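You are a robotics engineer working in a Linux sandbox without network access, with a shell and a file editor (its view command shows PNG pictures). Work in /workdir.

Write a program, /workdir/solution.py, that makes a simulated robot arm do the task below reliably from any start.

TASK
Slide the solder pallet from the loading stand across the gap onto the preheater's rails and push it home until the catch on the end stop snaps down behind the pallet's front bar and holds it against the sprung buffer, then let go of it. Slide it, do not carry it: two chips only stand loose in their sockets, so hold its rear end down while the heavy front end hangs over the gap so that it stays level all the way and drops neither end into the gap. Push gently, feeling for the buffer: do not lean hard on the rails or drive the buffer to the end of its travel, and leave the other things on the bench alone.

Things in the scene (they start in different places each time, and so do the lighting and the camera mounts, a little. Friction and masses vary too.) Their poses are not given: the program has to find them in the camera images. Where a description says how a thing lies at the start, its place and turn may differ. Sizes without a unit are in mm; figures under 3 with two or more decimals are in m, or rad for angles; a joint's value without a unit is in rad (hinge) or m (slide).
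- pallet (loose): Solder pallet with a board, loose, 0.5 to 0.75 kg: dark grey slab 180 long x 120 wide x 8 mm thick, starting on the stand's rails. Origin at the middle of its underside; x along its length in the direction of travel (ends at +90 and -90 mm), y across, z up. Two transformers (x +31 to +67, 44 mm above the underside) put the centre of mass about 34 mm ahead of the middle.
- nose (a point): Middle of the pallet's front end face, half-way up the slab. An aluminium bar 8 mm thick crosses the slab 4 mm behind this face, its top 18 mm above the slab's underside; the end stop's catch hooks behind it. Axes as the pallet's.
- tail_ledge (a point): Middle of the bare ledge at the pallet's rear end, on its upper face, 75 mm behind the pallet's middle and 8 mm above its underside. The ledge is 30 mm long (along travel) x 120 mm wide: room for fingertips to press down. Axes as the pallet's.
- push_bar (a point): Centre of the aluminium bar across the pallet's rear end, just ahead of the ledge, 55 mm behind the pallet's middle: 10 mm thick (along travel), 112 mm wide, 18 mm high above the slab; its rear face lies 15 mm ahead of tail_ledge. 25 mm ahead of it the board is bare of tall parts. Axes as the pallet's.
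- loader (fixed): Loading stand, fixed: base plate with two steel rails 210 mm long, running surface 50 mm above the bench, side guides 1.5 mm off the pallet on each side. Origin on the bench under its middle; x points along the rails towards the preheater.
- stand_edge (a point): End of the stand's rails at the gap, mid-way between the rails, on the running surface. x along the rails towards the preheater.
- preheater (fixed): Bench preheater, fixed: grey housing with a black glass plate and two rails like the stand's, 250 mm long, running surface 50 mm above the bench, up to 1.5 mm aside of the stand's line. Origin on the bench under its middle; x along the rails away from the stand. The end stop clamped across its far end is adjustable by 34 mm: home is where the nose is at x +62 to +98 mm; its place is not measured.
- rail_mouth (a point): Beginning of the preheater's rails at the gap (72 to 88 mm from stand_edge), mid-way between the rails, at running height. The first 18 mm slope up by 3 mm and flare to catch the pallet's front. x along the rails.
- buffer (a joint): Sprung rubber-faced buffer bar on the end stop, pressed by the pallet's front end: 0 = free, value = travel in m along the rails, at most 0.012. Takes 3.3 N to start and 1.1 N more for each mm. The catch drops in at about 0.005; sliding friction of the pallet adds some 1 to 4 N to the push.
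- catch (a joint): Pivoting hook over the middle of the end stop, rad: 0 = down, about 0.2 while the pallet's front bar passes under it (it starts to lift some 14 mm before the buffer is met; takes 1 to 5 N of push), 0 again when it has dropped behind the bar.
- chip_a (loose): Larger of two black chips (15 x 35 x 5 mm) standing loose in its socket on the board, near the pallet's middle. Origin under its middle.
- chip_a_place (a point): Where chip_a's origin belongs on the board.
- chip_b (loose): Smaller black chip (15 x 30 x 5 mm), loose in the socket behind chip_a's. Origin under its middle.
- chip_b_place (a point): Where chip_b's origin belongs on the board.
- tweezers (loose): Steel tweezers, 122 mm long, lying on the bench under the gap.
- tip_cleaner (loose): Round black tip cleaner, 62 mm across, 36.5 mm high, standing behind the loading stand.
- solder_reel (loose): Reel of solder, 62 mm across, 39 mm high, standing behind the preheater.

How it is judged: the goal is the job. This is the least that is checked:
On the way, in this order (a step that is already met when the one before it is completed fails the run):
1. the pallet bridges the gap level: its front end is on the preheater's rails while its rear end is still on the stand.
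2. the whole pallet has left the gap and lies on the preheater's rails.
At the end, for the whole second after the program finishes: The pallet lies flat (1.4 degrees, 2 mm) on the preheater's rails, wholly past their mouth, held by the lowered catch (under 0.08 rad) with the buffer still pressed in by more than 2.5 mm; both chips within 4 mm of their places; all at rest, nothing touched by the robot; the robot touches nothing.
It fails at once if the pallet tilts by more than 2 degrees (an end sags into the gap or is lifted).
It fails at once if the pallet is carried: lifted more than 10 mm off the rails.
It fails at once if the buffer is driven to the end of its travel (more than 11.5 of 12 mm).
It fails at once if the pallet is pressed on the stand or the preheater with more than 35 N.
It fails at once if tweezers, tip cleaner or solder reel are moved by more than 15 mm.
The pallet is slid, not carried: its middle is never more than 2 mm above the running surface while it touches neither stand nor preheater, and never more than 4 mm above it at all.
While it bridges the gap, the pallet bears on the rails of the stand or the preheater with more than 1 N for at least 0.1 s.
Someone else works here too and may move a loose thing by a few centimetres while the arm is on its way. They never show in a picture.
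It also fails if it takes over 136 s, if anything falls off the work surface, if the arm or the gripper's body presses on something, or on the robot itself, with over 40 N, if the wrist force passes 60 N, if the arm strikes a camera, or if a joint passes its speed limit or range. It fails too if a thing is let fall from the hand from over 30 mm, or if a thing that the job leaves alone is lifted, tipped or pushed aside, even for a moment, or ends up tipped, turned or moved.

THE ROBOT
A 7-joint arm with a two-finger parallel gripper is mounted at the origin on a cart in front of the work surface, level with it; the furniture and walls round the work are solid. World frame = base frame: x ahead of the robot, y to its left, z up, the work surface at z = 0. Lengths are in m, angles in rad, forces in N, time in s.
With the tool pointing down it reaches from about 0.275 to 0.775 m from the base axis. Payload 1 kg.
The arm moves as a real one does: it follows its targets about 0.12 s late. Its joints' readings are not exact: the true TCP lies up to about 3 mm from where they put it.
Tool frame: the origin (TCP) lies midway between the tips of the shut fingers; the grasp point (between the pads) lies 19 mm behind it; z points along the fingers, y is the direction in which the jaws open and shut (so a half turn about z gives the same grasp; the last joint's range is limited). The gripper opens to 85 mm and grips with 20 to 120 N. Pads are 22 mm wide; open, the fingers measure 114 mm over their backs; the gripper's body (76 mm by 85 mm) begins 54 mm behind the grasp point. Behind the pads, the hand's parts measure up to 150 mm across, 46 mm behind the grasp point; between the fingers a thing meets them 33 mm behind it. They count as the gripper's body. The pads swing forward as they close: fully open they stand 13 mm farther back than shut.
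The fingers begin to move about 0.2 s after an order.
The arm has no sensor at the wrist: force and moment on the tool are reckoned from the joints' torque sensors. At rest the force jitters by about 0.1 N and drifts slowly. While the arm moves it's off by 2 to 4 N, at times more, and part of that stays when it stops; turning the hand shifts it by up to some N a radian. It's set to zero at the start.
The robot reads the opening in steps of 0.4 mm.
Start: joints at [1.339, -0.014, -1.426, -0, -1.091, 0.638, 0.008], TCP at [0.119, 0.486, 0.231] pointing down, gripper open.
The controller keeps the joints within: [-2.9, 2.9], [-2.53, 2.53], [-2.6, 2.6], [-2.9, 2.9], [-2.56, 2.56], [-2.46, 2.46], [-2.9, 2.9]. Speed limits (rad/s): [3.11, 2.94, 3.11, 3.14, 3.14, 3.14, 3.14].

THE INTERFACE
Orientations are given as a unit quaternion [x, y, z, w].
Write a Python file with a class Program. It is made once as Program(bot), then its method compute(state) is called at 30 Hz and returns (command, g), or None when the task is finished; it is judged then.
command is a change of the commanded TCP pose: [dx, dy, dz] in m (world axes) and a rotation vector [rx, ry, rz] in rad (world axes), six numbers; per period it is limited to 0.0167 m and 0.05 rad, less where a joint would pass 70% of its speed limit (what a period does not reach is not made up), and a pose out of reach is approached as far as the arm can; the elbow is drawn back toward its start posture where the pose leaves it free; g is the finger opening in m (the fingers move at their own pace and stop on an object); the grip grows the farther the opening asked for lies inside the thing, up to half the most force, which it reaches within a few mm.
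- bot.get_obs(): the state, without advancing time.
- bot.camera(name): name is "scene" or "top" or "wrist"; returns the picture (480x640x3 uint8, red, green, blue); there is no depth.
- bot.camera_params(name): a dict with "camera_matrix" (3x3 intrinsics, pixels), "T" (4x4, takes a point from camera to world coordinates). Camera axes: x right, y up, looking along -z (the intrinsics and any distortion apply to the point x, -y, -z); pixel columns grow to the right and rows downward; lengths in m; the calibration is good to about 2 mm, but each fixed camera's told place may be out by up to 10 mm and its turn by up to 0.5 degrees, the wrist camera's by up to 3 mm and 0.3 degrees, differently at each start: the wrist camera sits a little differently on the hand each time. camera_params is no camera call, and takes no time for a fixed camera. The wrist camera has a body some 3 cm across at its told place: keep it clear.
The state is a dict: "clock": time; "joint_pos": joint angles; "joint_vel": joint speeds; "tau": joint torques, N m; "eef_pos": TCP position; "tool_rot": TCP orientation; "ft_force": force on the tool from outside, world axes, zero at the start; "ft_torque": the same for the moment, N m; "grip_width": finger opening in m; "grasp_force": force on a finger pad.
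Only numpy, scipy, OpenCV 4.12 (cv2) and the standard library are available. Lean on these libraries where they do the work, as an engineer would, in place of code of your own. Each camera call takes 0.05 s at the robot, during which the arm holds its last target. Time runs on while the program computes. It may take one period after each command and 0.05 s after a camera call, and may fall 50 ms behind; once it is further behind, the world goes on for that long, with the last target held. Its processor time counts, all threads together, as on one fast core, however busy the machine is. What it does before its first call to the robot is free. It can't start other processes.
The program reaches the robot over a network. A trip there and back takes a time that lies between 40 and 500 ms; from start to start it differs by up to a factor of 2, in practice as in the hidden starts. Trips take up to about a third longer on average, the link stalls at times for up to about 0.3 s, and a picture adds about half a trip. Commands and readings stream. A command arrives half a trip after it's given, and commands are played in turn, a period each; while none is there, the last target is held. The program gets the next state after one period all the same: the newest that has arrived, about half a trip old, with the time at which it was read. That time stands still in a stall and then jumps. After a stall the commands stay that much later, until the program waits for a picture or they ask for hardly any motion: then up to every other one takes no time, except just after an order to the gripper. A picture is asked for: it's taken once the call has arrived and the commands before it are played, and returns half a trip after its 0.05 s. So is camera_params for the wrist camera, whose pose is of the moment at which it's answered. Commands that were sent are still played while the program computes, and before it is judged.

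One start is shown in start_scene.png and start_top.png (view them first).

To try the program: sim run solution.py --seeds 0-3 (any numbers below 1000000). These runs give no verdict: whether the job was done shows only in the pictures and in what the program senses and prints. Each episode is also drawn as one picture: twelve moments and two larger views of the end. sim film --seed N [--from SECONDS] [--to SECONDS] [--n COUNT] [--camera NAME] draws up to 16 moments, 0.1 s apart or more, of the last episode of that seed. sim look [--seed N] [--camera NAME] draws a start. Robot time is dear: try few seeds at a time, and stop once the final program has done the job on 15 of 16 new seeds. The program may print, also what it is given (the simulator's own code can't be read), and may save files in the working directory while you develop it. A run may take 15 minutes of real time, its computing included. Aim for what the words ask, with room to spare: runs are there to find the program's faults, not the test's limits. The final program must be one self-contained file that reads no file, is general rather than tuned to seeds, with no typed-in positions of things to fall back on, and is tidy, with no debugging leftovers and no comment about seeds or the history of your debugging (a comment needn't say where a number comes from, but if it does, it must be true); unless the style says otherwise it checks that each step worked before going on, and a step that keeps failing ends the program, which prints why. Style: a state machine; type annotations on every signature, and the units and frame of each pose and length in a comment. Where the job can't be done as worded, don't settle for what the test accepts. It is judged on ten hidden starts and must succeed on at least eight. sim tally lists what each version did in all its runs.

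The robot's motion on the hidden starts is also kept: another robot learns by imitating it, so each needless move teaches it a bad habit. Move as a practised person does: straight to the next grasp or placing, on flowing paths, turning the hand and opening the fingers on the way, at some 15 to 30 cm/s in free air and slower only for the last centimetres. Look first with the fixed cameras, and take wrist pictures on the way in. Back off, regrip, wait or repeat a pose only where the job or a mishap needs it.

View /workdir/start_scene.png

View /workdir/start_top.png

```bash
cd /workdir; ls -la; sim --help; sim run --help; sim look --help; sim film --help; python3 -V; nproc
```

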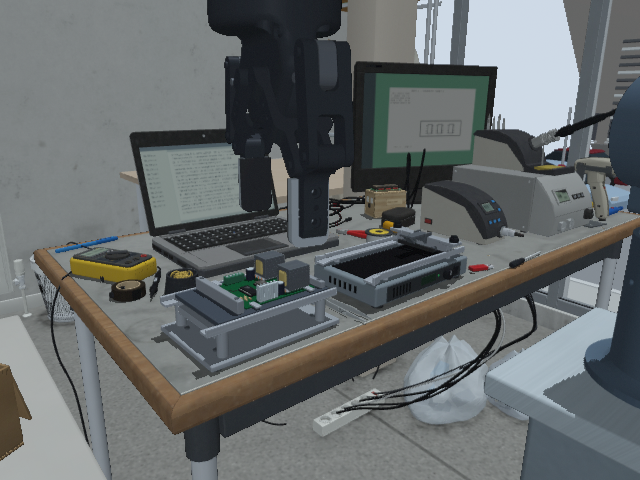

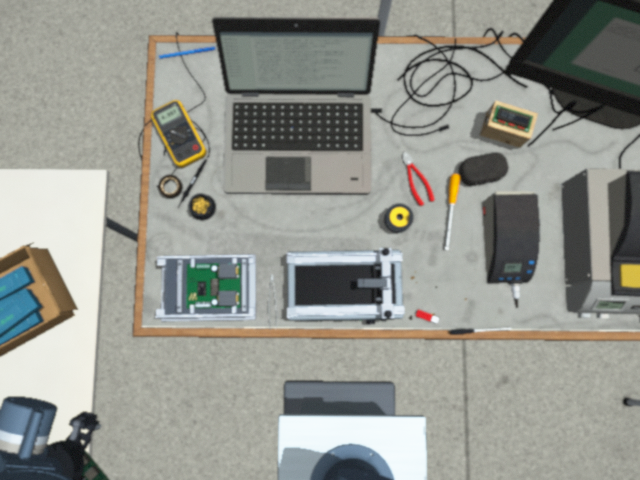

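```text
total 840
drwxr-xr-x  3 agent agent   4096 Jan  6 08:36 .
drwxr-xr-x 23 root  root    4096 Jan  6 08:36 ..
drwxr-xr-x  2 agent agent   4096 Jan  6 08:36 pics
-rw-r--r--  1 agent agent 405044 Jan  1  1970 start_scene.png
-rw-r--r--  1 agent agent 440932 Jan  1  1970 start_top.png
usage: sim [-h] {run,look,film,tally} ...

positional arguments:
  {run,look,film,tally}

options:
  -h, --help            show this help message and exit
usage: sim run [-h] [--seeds SEEDS] [--film] program

positional arguments:
  program

options:
  -h, --help     show this help message and exit
  --seeds SEEDS
  --film
usage: sim look [-h] [--seed SEED] [--camera CAMERA]

options:
  -h, --help       show this help message and exit
  --seed SEED
  --camera CAMERA
usage: sim film [-h] [--seed SEED] [--from START] [--to STOP] [--n N]
                [--camera CAMERA]

options:
  -h, --help       show this help message and exit
  --seed SEED
  --from START
  --to STOP
  --n N
  --camera CAMERA
Python 3.13.15
4
```

```bash
cd /workdir; mkdir -p dev d; cat > dev/probe.py <<'E'
import numpy as np, cv2, pickle, time, os
class Program:
    def __init__(s,bot):
        s.bot=bot
        o=bot.get_obs(); d={'obs':o}
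        for n in ('top','scene','wrist'):
            d[n]=bot.camera(n); d[n+'_p']=bot.camera_params(n)
            print(n,d[n+'_p'])
        print(o, bot.get_obs()['clock'])
        k=len([f for f in os.listdir('/workdir/d') if f.startswith('p')])
        pickle.dump(d,open(f'/workdir/d/p{time.time():.3f}.pkl','wb'))
    def compute(s,st): return None
E
sim run dev/probe.py --seeds 0-3; ls d pics
```

```text
seed 0: ran (4.07 s)
  peaks (forces smoothed over 0.04 s; joint_speed as a share of its limit): {'wrist_N': 0.07, 'joint_speed': 0.0}
  printed:
    top {'camera_matrix': array([[608.19368729,   0.        , 308.90478802],
           [  0.        , 608.19368729, 232.66075206],
           [  0.        ,   0.        ,   1.        ]]), 'T': array([[-2.08615907e-04,  9.90340098e-01, -1.38659460e-01,
             3.59189965e-01],
           [-9.99998508e-01,  3.11334992e-05,  1.72688072e-03,
             1.23400234e-01],
           [ 1.71451618e-03,  1.38659613e-01,  9.90338615e-01,
             1.37330764e+00],
           [ 0.00000000e+00,  0.00000000e+00,  0.00000000e+00,
             1.00000000e+00]])}
    scene {'camera_matrix': array([[490.71715492,   0.        , 318.54092311],
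           [  0.        , 490.71715492, 235.62677467],
           [  0.        ,   0.        ,   1.        ]]), 'T': array([[-0.67574152,  0.19047288, -0.71210497, -0.12136343],
           [-0.73663694, -0.21012559,  0.64281666,  0.65194233],
           [-0.02719233,  0.95894073,  0.28229994,  0.31416301],
           [ 0.        ,  0.        ,  0.        ,  1.        ]])}
    wrist {'camera_matrix': array([[367.26412811,   0.        , 315.98040261],
           [  0.        , 367.26412811, 239.35238643],
           [  0.        ,   0.        ,   1.        ]]), 'T': array([[ 0.97139198,  0.22863875,  0.06420239,  0.13174081],
           [-0.23747851,  0.93663925,  0.25750898,  0.55151672],
           [-0.00125794, -0.26538885,  0.96414064,  0.3738193 ],
           [ 0.        ,  0.        ,  0.        ,  1.        ]])}
    {'clock': 0.0, 'joint_pos': array([ 1.33859670e+00, -1.37510736e-02, -1.42675648e+00,  5.74132064e-05,
           -1.09149281e+00,  6.38390037e-01,  7.60685795e-03]), 'joint_vel': array([-0.00315729, -0.00128018, -0.00272429,  0.00016645,  0.00155083,
            0.00449223,  0.00052607]), 'tau': array([-5.83040631e-02, -3.53537542e+01,  3.65398154e+01, -1.07755194e+00,
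            1.93392146e+00,  1.06107958e-02,  5.55504157e-02]), 'eef_pos': array([0.11865337, 0.48537315, 0.23069065]), 'tool_rot': array([ 7.86608330e-01,  6.17451953e-01, -5.24179498e-04,  3.81681889e-04]), 'ft_force': array([0., 0., 0.]), 'ft_torque': array([-0.00152784, -0.00098826, -0.00229811]), 'grasp_force': 0.0, 'grip_width': 0.085536} 2.5083
seed 1: ran (4.33 s)
  peaks (forces smoothed over 0.04 s; joint_speed as a share of its limit): {'wrist_N': 0.07, 'joint_speed': 0.0}
  printed:
    top {'camera_matrix': array([[608.19368729,   0.        , 308.90478802],
           [  0.        , 608.19368729, 232.66075206],
           [  0.        ,   0.        ,   1.        ]]), 'T': array([[-0.01904983,  0.99322753, -0.11461316,  0.35401909],
           [-0.99981693, -0.01871897,  0.00396241,  0.11421958],
           [ 0.00179013,  0.11466766,  0.9934023 ,  1.36564791],
           [ 0.        ,  0.        ,  0.        ,  1.        ]])}
    scene {'camera_matrix': array([[490.71715492,   0.        , 318.54092311],
           [  0.        , 490.71715492, 235.62677467],
           [  0.        ,   0.        ,   1.        ]]), 'T': array([[-0.64580441,  0.21386625, -0.73293785, -0.10346187],
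           [-0.76347166, -0.18957331,  0.61739209,  0.67149556],
           [-0.00690612,  0.95829181,  0.28570811,  0.31300131],
           [ 0.        ,  0.        ,  0.        ,  1.        ]])}
    wrist {'camera_matrix': array([[367.26412811,   0.        , 315.98040261],
           [  0.        , 367.26412811, 239.35238643],
           [  0.        ,   0.        ,   1.        ]]), 'T': array([[ 0.97139194,  0.22863897,  0.0642022 ,  0.13174145],
           [-0.23747867,  0.93663915,  0.25750921,  0.55151642],
           [-0.00125766, -0.26538902,  0.96414059,  0.37381748],
           [ 0.        ,  0.        ,  0.        ,  1.        ]])}
    {'clock': 0.0, 'joint_pos': array([ 1.33860098e+00, -1.37471552e-02, -1.42676244e+00,  5.31572926e-05,
           -1.09149160e+00,  6.38401347e-01,  7.59840688e-03]), 'joint_vel': array([-0.00270497, -0.00013145,  0.0031771 ,  0.00284235,  0.0019391 ,
            0.00214434,  0.00141225]), 'tau': array([-5.01915216e-02, -3.52933892e+01,  3.65688350e+01, -1.00569415e+00,
            1.98769385e+00,  3.37951900e-02,  5.46052619e-02]), 'eef_pos': array([0.11865182, 0.48536803, 0.23068583]), 'tool_rot': array([ 7.86604604e-01,  6.17456690e-01, -5.30682429e-04,  3.89552481e-04]), 'ft_force': array([0., 0., 0.]), 'ft_torque': array([ 0.0022678 , -0.00518863,  0.00153511]), 'grasp_force': 0.0, 'grip_width': 0.085536} 2.7833
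seed 2: ran (3.66 s)
  peaks (forces smoothed over 0.04 s; joint_speed as a share of its limit): {'wrist_N': 0.07, 'joint_speed': 0.0}
  printed:
    top {'camera_matrix': array([[608.19368729,   0.        , 308.90478802],
           [  0.        , 608.19368729, 232.66075206],
           [  0.        ,   0.        ,   1.        ]]), 'T': array([[-0.02983116,  0.99014903, -0.1368028 ,  0.34379758],
           [-0.99952377, -0.0306305 , -0.00374116,  0.10478209],
           [-0.00789464,  0.13662605,  0.99059124,  1.39898588],
           [ 0.        ,  0.        ,  0.        ,  1.        ]])}
    scene {'camera_matrix': array([[490.71715492,   0.        , 318.54092311],
           [  0.        , 490.71715492, 235.62677467],
           [  0.        ,   0.        ,   1.        ]]), 'T': array([[-6.57101477e-01,  2.20564349e-01, -7.20811360e-01,
            -1.27310175e-01],
           [-7.53801919e-01, -1.92982530e-01,  6.28124518e-01,
             6.54865281e-01],
           [-5.62124398e-04,  9.56090535e-01,  2.93070936e-01,
             3.18789310e-01],
           [ 0.00000000e+00,  0.00000000e+00,  0.00000000e+00,
             1.00000000e+00]])}
    wrist {'camera_matrix': array([[367.26412811,   0.        , 315.98040261],
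           [  0.        , 367.26412811, 239.35238643],
           [  0.        ,   0.        ,   1.        ]]), 'T': array([[ 0.97139197,  0.2286388 ,  0.06420239,  0.13174156],
           [-0.23747856,  0.93663928,  0.2575088 ,  0.5515191 ],
           [-0.00125798, -0.26538867,  0.96414069,  0.3738149 ],
           [ 0.        ,  0.        ,  0.        ,  1.        ]])}
    {'clock': 0.0, 'joint_pos': array([ 1.33860673e+00, -1.37470089e-02, -1.42675969e+00,  5.70144930e-05,
           -1.09149625e+00,  6.38404777e-01,  7.60125632e-03]), 'joint_vel': array([ 0.00186408,  0.00110269,  0.0016911 , -0.00208858,  0.00155726,
            0.00056606,  0.0004561 ]), 'tau': array([-5.93930711e-02, -3.53487975e+01,  3.64786148e+01, -1.07821038e+00,
            1.95045910e+00,  1.47076833e-02, -9.74389009e-03]), 'eef_pos': array([0.11864696, 0.48536709, 0.23068674]), 'tool_rot': array([ 7.86603517e-01,  6.17458071e-01, -5.34009755e-04,  3.89773379e-04]), 'ft_force': array([0., 0., 0.]), 'ft_torque': array([ 0.00057114,  0.00297967, -0.00162284]), 'grasp_force': 0.0, 'grip_width': 0.085536} 2.1583
seed 3: ran (3.66 s)
  peaks (forces smoothed over 0.04 s; joint_speed as a share of its limit): {'wrist_N': 0.07, 'joint_speed': 0.0}
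  printed:
    top {'camera_matrix': array([[608.19368729,   0.        , 308.90478802],
           [  0.        , 608.19368729, 232.66075206],
           [  0.        ,   0.        ,   1.        ]]), 'T': array([[-1.22725308e-02,  9.92471114e-01, -1.21862520e-01,
             3.58582453e-01],
           [-9.99922778e-01, -1.24193389e-02, -4.45190648e-04,
             1.04604985e-01],
           [-1.95529080e-03,  1.21847646e-01,  9.92546890e-01,
             1.39305895e+00],
           [ 0.00000000e+00,  0.00000000e+00,  0.00000000e+00,
             1.00000000e+00]])}
    scene {'camera_matrix': array([[490.71715492,   0.        , 318.54092311],
           [  0.        , 490.71715492, 235.62677467],
           [  0.        ,   0.        ,   1.        ]]), 'T': array([[-0.64293995,  0.22775525, -0.73126997, -0.11645566],
           [-0.76556014, -0.16197244,  0.62264163,  0.66744478],
           [ 0.02336432,  0.96015232,  0.2784989 ,  0.32334288],
           [ 0.        ,  0.        ,  0.        ,  1.        ]])}
    wrist {'camera_matrix': array([[367.26412811,   0.        , 315.98040261],
           [  0.        , 367.26412811, 239.35238643],
           [  0.        ,   0.        ,   1.        ]]), 'T': array([[ 0.97139197,  0.2286388 ,  0.06420239,  0.13174097],
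           [-0.23747856,  0.93663928,  0.2575088 ,  0.55151747],
           [-0.00125798, -0.26538867,  0.96414069,  0.37381828],
           [ 0.        ,  0.        ,  0.        ,  1.        ]])}
    {'clock': 0.0, 'joint_pos': array([ 1.33860259e+00, -1.37477782e-02, -1.42676396e+00,  5.65285987e-05,
           -1.09148584e+00,  6.38399094e-01,  7.60260455e-03]), 'joint_vel': array([ 2.49487211e-04,  1.71316415e-03, -7.72999244e-04, -1.36838755e-03,
            5.86773967e-05, -2.08560915e-03,  5.27265455e-05]), 'tau': array([ 1.89315192e-03, -3.53230195e+01,  3.65101307e+01, -1.13333890e+00,
            1.94888972e+00,  4.97450518e-02,  6.72036983e-02]), 'eef_pos': array([0.11865025, 0.4853711 , 0.23068579]), 'tool_rot': array([ 7.86605241e-01,  6.17455882e-01, -5.28939460e-04,  3.86036335e-04]), 'ft_force': array([0., 0., 0.]), 'ft_torque': array([-0.00150932, -0.00209823, -0.00320856]), 'grasp_force': 0.0, 'grip_width': 0.085536} 2.1583
4 run
d:
p1799224887.506.pkl
p1799224887.707.pkl
p1799224888.024.pkl
p1799224888.427.pkl

pics:
```

```bash
cd /workdir; cat > dev/v.py <<'E'
import pickle,glob,cv2,numpy as np
D=[pickle.load(open(f,'rb')) for f in sorted(glob.glob('d/p*.pkl'))]
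a=[cv2.resize(d['top'][200:360,120:440],None,fx=3,fy=3,interpolation=cv2.INTER_CUBIC) for d in D]
cv2.imwrite('d/a.png',np.vstack([np.hstack(a[:2]),np.hstack(a[2:4])])[...,::-1])
a=[cv2.resize(d['scene'][190:400,130:500],None,fx=2.5,fy=2.5,interpolation=cv2.INTER_CUBIC) for d in D]
cv2.imwrite('d/b.png',np.vstack([np.hstack(a[:2]),np.hstack(a[2:4])])[...,::-1])
cv2.imwrite('d/c.png',D[0]['wrist'][...,::-1])
E
python3 dev/v.py; ls -R pics . | head -30
```

View /workdir/d/a.png

View /workdir/d/b.png

View /workdir/d/c.png

```text
.:
d
dev
pics
start_scene.png
start_top.png

./d:
a.png
b.png
c.png
p1799224887.506.pkl
p1799224887.707.pkl
p1799224888.024.pkl
p1799224888.427.pkl

./dev:
probe.py
v.py

./pics:

pics:
```

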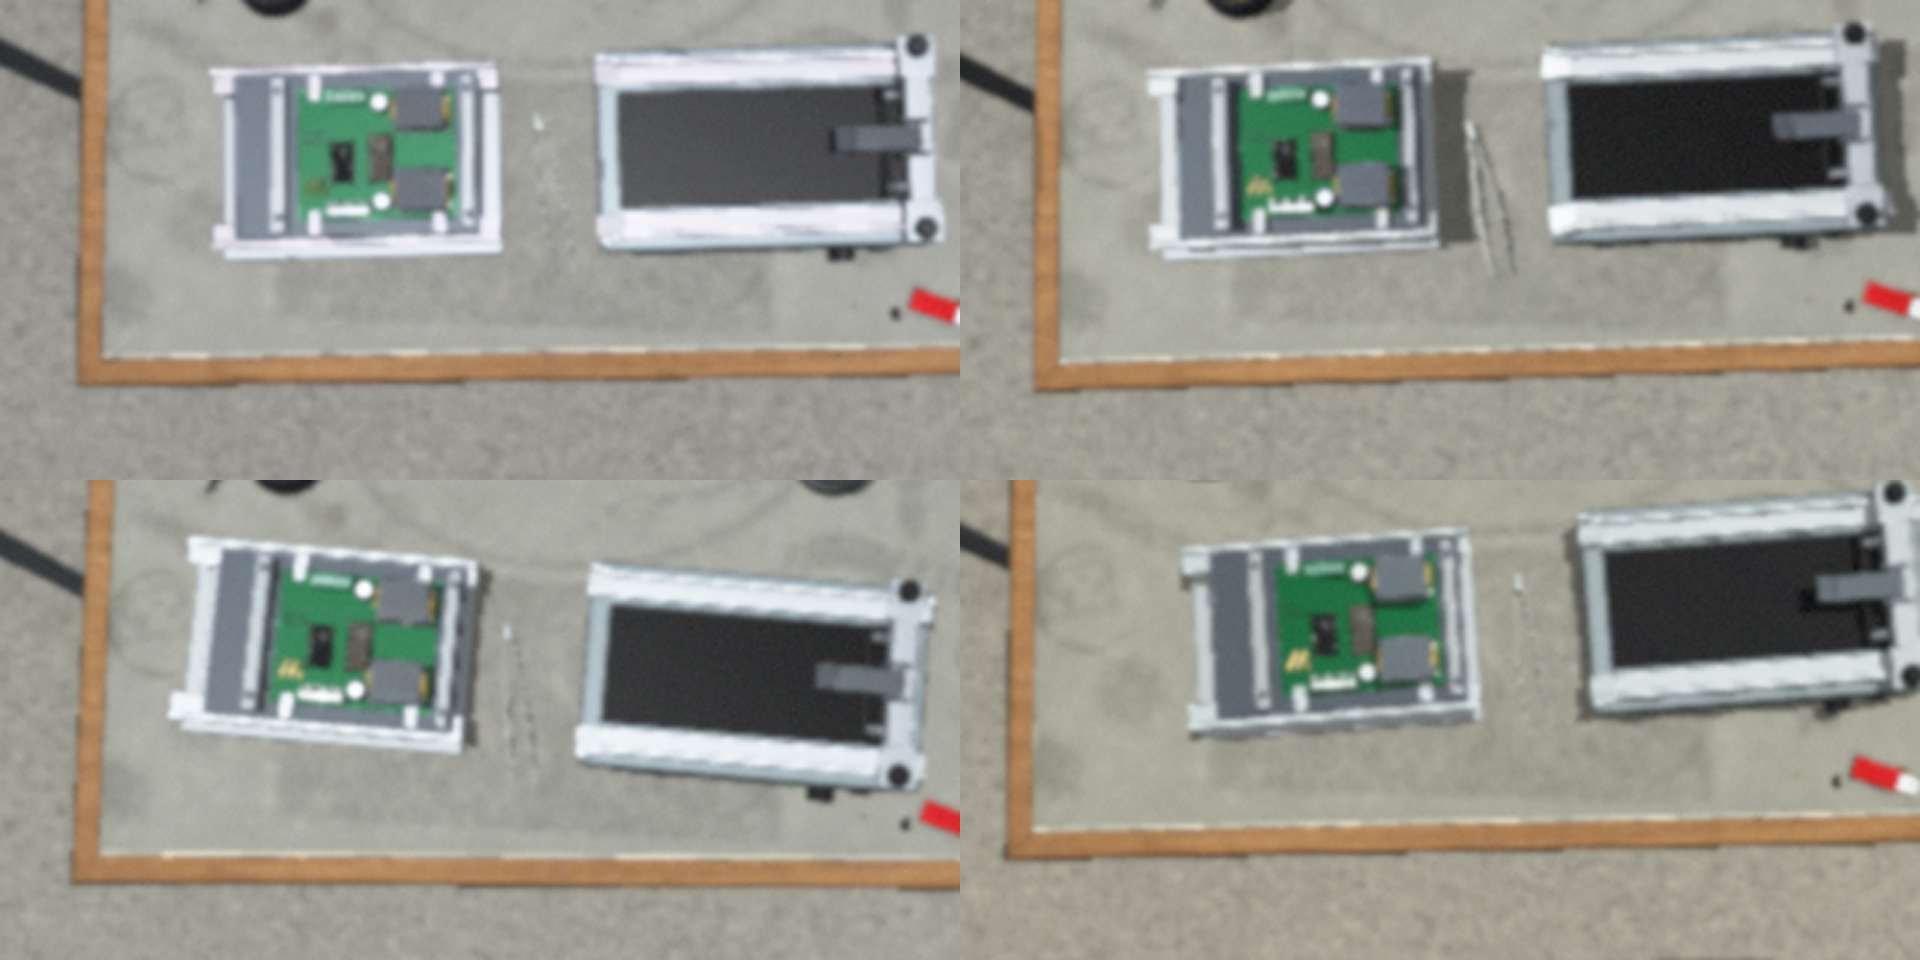

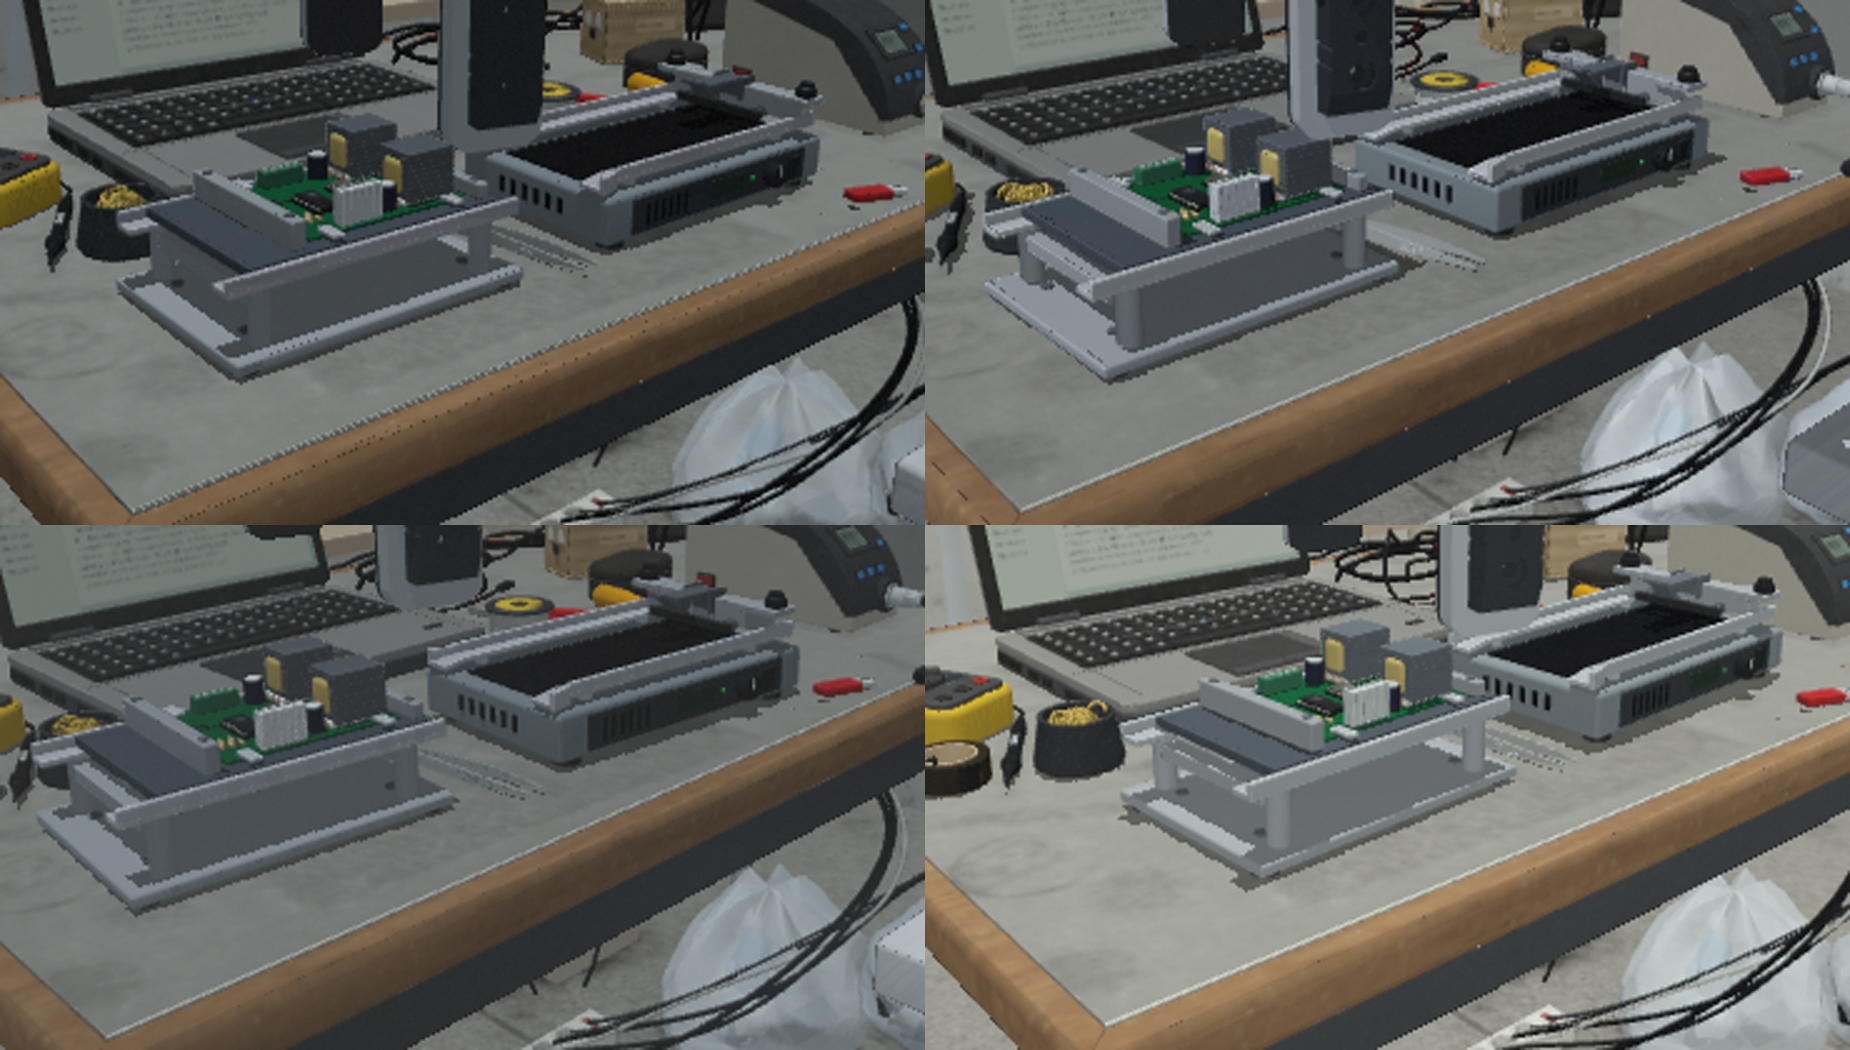

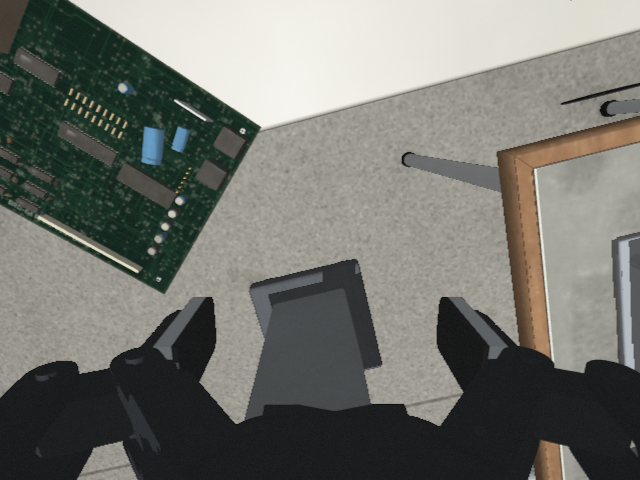

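```bash
cd /workdir; cat > dev/cv.py <<'E'
import numpy as np, cv2
def proj(P,K,T):
    c=(np.asarray(P)-T[:3,3])@T[:3,:3]
    return np.stack([K[0,0]*c[...,0]/-c[...,2]+K[0,2],K[1,1]*c[...,1]/c[...,2]+K[1,2]],-1)
def back(uv,z,K,T):
    uv=np.asarray(uv,float)
    d=np.stack([(uv[...,0]-K[0,2])/K[0,0],-(uv[...,1]-K[1,2])/K[1,1],-np.ones(uv.shape[:-1])],-1)@T[:3,:3].T
    return T[:3,3]+d*((z-T[2,3])/d[...,2])[...,None]
def rect(img,K,T,o,yaw,z,xr,yr,res):
    x=np.arange(xr[0],xr[1],res); y=np.arange(yr[1],yr[0],-res)
    X,Y=np.meshgrid(x,y); c,s=np.cos(yaw),np.sin(yaw)
    P=np.stack([o[0]+c*X-s*Y,o[1]+s*X+c*Y,np.full_like(X,z)],-1)
    uv=proj(P,K,T).astype(np.float32)
    return cv2.remap(img,uv[...,0],uv[...,1],cv2.INTER_CUBIC)
def green(img):
    f=img.astype(float); return (f[...,1]>1.35*f[...,0]+5)&(f[...,1]>1.15*f[...,2])&(f[...,1]>45)
def coarse(img,K,T):
    m=cv2.morphologyEx(green(img).astype(np.uint8),cv2.MORPH_CLOSE,np.ones((5,5),np.uint8))
    n,l,st,ce=cv2.connectedComponentsWithStats(m)
    for i in range(1,n):
        if st[i,4]<400: continue
        P=back(np.argwhere(l==i)[:,::-1],0.061,K,T)
        r=cv2.minAreaRect(P[:,:2].astype(np.float32))
        if 0.25<r[0][0]<.6 and abs(r[0][1])<.5: return r
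E
cat > dev/v.py <<'E'
import pickle,glob,cv2,numpy as np
from cv import *
D=[pickle.load(open(f,'rb')) for f in sorted(glob.glob('d/p*.pkl'))]
o=[]
for d in D:
    K,T=d['top_p']['camera_matrix'],d['top_p']['T']
    print(coarse(d['top'],K,T))
    o.append(rect(d['top'],K,T,(0.4,0),-np.pi/2,.055,(-.45,.2),(-.15,.15),.001))
cv2.imwrite('d/a.png',np.vstack([np.hstack(o[:2]),np.hstack(o[2:4])])[...,::-1])
E
python3 dev/v.py
```

View /workdir/d/a.png

```text
((0.48480889201164246, 0.24622397124767303), (0.09056924283504486, 0.11482799798250198), 1.9071006774902344)
((0.49524208903312683, 0.2662220597267151), (0.09602656960487366, 0.11810680478811264), 1.9106334447860718)
((0.498058021068573, 0.274715393781662), (0.11608108878135681, 0.09415362775325775), 85.8795166015625)
((0.47558945417404175, 0.2315010130405426), (0.09383690357208252, 0.11676318198442459), 3.968629837036133)
```

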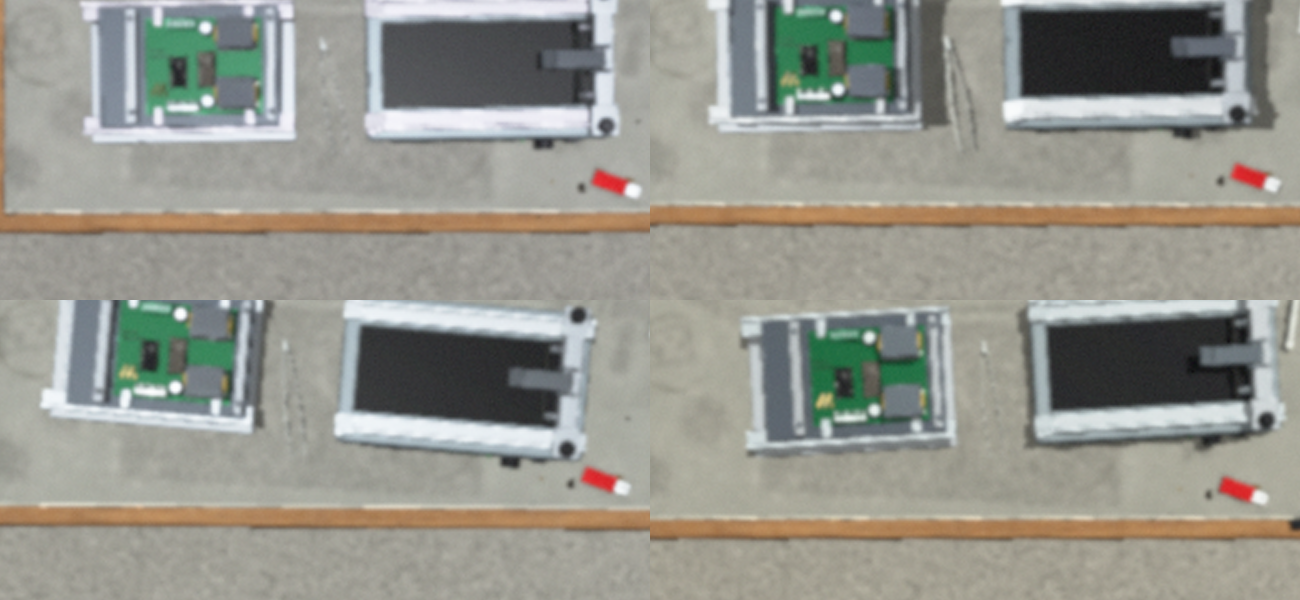

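```bash
cd /workdir; cat > dev/survey.py <<'E'
import numpy as np, cv2, pickle, time, os
from scipy.spatial.transform import Rotation as R
exec(open('/workdir/dev/cv.py').read())
class Program:
    def __init__(s,bot):
        s.bot=bot; s.st=bot.get_obs(); s.log=[]; s.pics=[]; s.g=0.085; s.tag=''
        s.p=s.st['eef_pos'].copy(); s.r=R.from_quat(s.st['tool_rot'])
        s.gen=s.run()
    def pic(s,n):
        t0=s.bot.get_obs()['clock']; im=s.bot.camera(n); o=s.bot.get_obs(); p=s.bot.camera_params(n); o2=s.bot.get_obs()
        print(n,t0,o['clock'],o2['clock'])
        s.pics.append((n,im,p,o,o2)); return im,p
    def step(s,p,r=None):
        r=r or s.r
        c=np.r_[p-s.p,(r*s.r.inv()).as_rotvec()]; s.p=p.copy(); s.r=r
        return c
    def move(s,p,T,r=None,lin=False):
        p0,r0=s.p.copy(),s.r; rv=((r or r0)*r0.inv()).as_rotvec(); n=int(T*30)
        for i in range(1,n+1):
            u=i/n; u=u if lin else u*u*(3-2*u)
            yield s.step(p0+(p-p0)*u,R.from_rotvec(rv*u)*r0)
    def wait(s,T):
        for i in range(int(T*30)): yield np.zeros(6)
    def run(s):
        im,p=s.pic('top'); r=coarse(im,p['camera_matrix'],p['T'])
        a=np.radians((r[2]+45)%90-45)-np.pi/2; e=np.array([np.cos(a),np.sin(a),0]); c=np.r_[r[0],0]; Z=np.array([0,0,1.])
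        rot=R.from_matrix(np.stack([-e,np.cross(-Z,-e),-Z],1))
        s.c,s.e=c,e
        for off,h,T in [(-.13,.16,2.5),(-.10,.10,1),(0.06,.13,1.5),(.26,.13,1.5),(.36,.13,1)]:
            yield from s.move(c+off*e+h*Z,T,rot); yield from s.wait(.3); s.pic('wrist')
        s.g=0
        yield from s.move(c-.10*e+.12*Z,2.5); yield from s.wait(.5); s.pic('wrist')
        s.tag='air'
        yield from s.move(c+.2*e+.12*Z,5,lin=True); yield from s.move(c+.23*e+.12*Z,4,lin=True); yield from s.wait(1)
        s.tag=''
        yield from s.move(c-.095*e+.11*Z,2); s.tag='down'
        yield from s.move(c-.095*e+.064*Z,1); yield from s.wait(1); s.pic('wrist')
        f0=s.st['ft_force'][2]; s.tag='touch'
        while s.st['ft_force'][2]-f0<8 and s.p[2]>.05: yield s.step(s.p-Z*.0015/30)
        yield from s.wait(1.5); s.pic('wrist'); s.pic('scene')
        yield from s.move(s.p+.004*Z,2,lin=True); yield from s.wait(1)
        pickle.dump((s.log,s.pics,c,e),open(f'/workdir/d/s{time.time():.3f}.pkl','wb'))
    def compute(s,st):
        s.st=st; c=next(s.gen,None); s.log.append((s.tag,s.p.copy(),st))
        return None if c is None else (c,s.g)
E
sim run dev/survey.py --seeds 1-2; ls d pics
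```

```text
seed 1: ran (50.88 s)
  peaks (forces smoothed over 0.04 s; joint_speed as a share of its limit): {'wrist_N': 15.17, 'joint_speed': 0.18}
  printed:
    top 0.0 0.5667 0.5667
    wrist 3.35 4.1917 4.7
    wrist 6.0167 6.875 7.4
    wrist 9.2333 10.075 10.6917
    wrist 12.475 13.3167 13.85
    wrist 15.2 16.0167 16.5417
    wrist 19.5417 20.4583 21.025
    wrist 35.0333 35.8167 36.375
    wrist 43.775 44.6583 45.1917
    scene 45.1917 46.0 46.0
seed 2: ran (48.01 s)
  peaks (forces smoothed over 0.04 s; joint_speed as a share of its limit): {'wrist_N': 9.98, 'joint_speed': 0.17}
  printed:
    top 0.0 0.4333 0.4333
    wrist 3.25 3.8917 4.3333
    wrist 5.6167 6.3 6.7333
    wrist 8.5083 9.2167 9.7417
    wrist 11.5417 12.1333 12.5833
    wrist 13.8917 14.5667 15.0
    wrist 17.9833 18.6917 19.1417
    wrist 33.15 33.775 34.2167
    wrist 41.5583 42.2333 42.6583
    scene 42.6583 43.3083 43.3083
seed 1 drawn, picture: /workdir/pics/film_6_1.png
seed 2 drawn, picture: /workdir/pics/film_6_2.png
2 run
d:
a.png
b.png
c.png
p1799224887.506.pkl
p1799224887.707.pkl
p1799224888.024.pkl
p1799224888.427.pkl
s1799225054.538.pkl
s1799225058.042.pkl

pics:
film_6_1.png
film_6_2.png
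```

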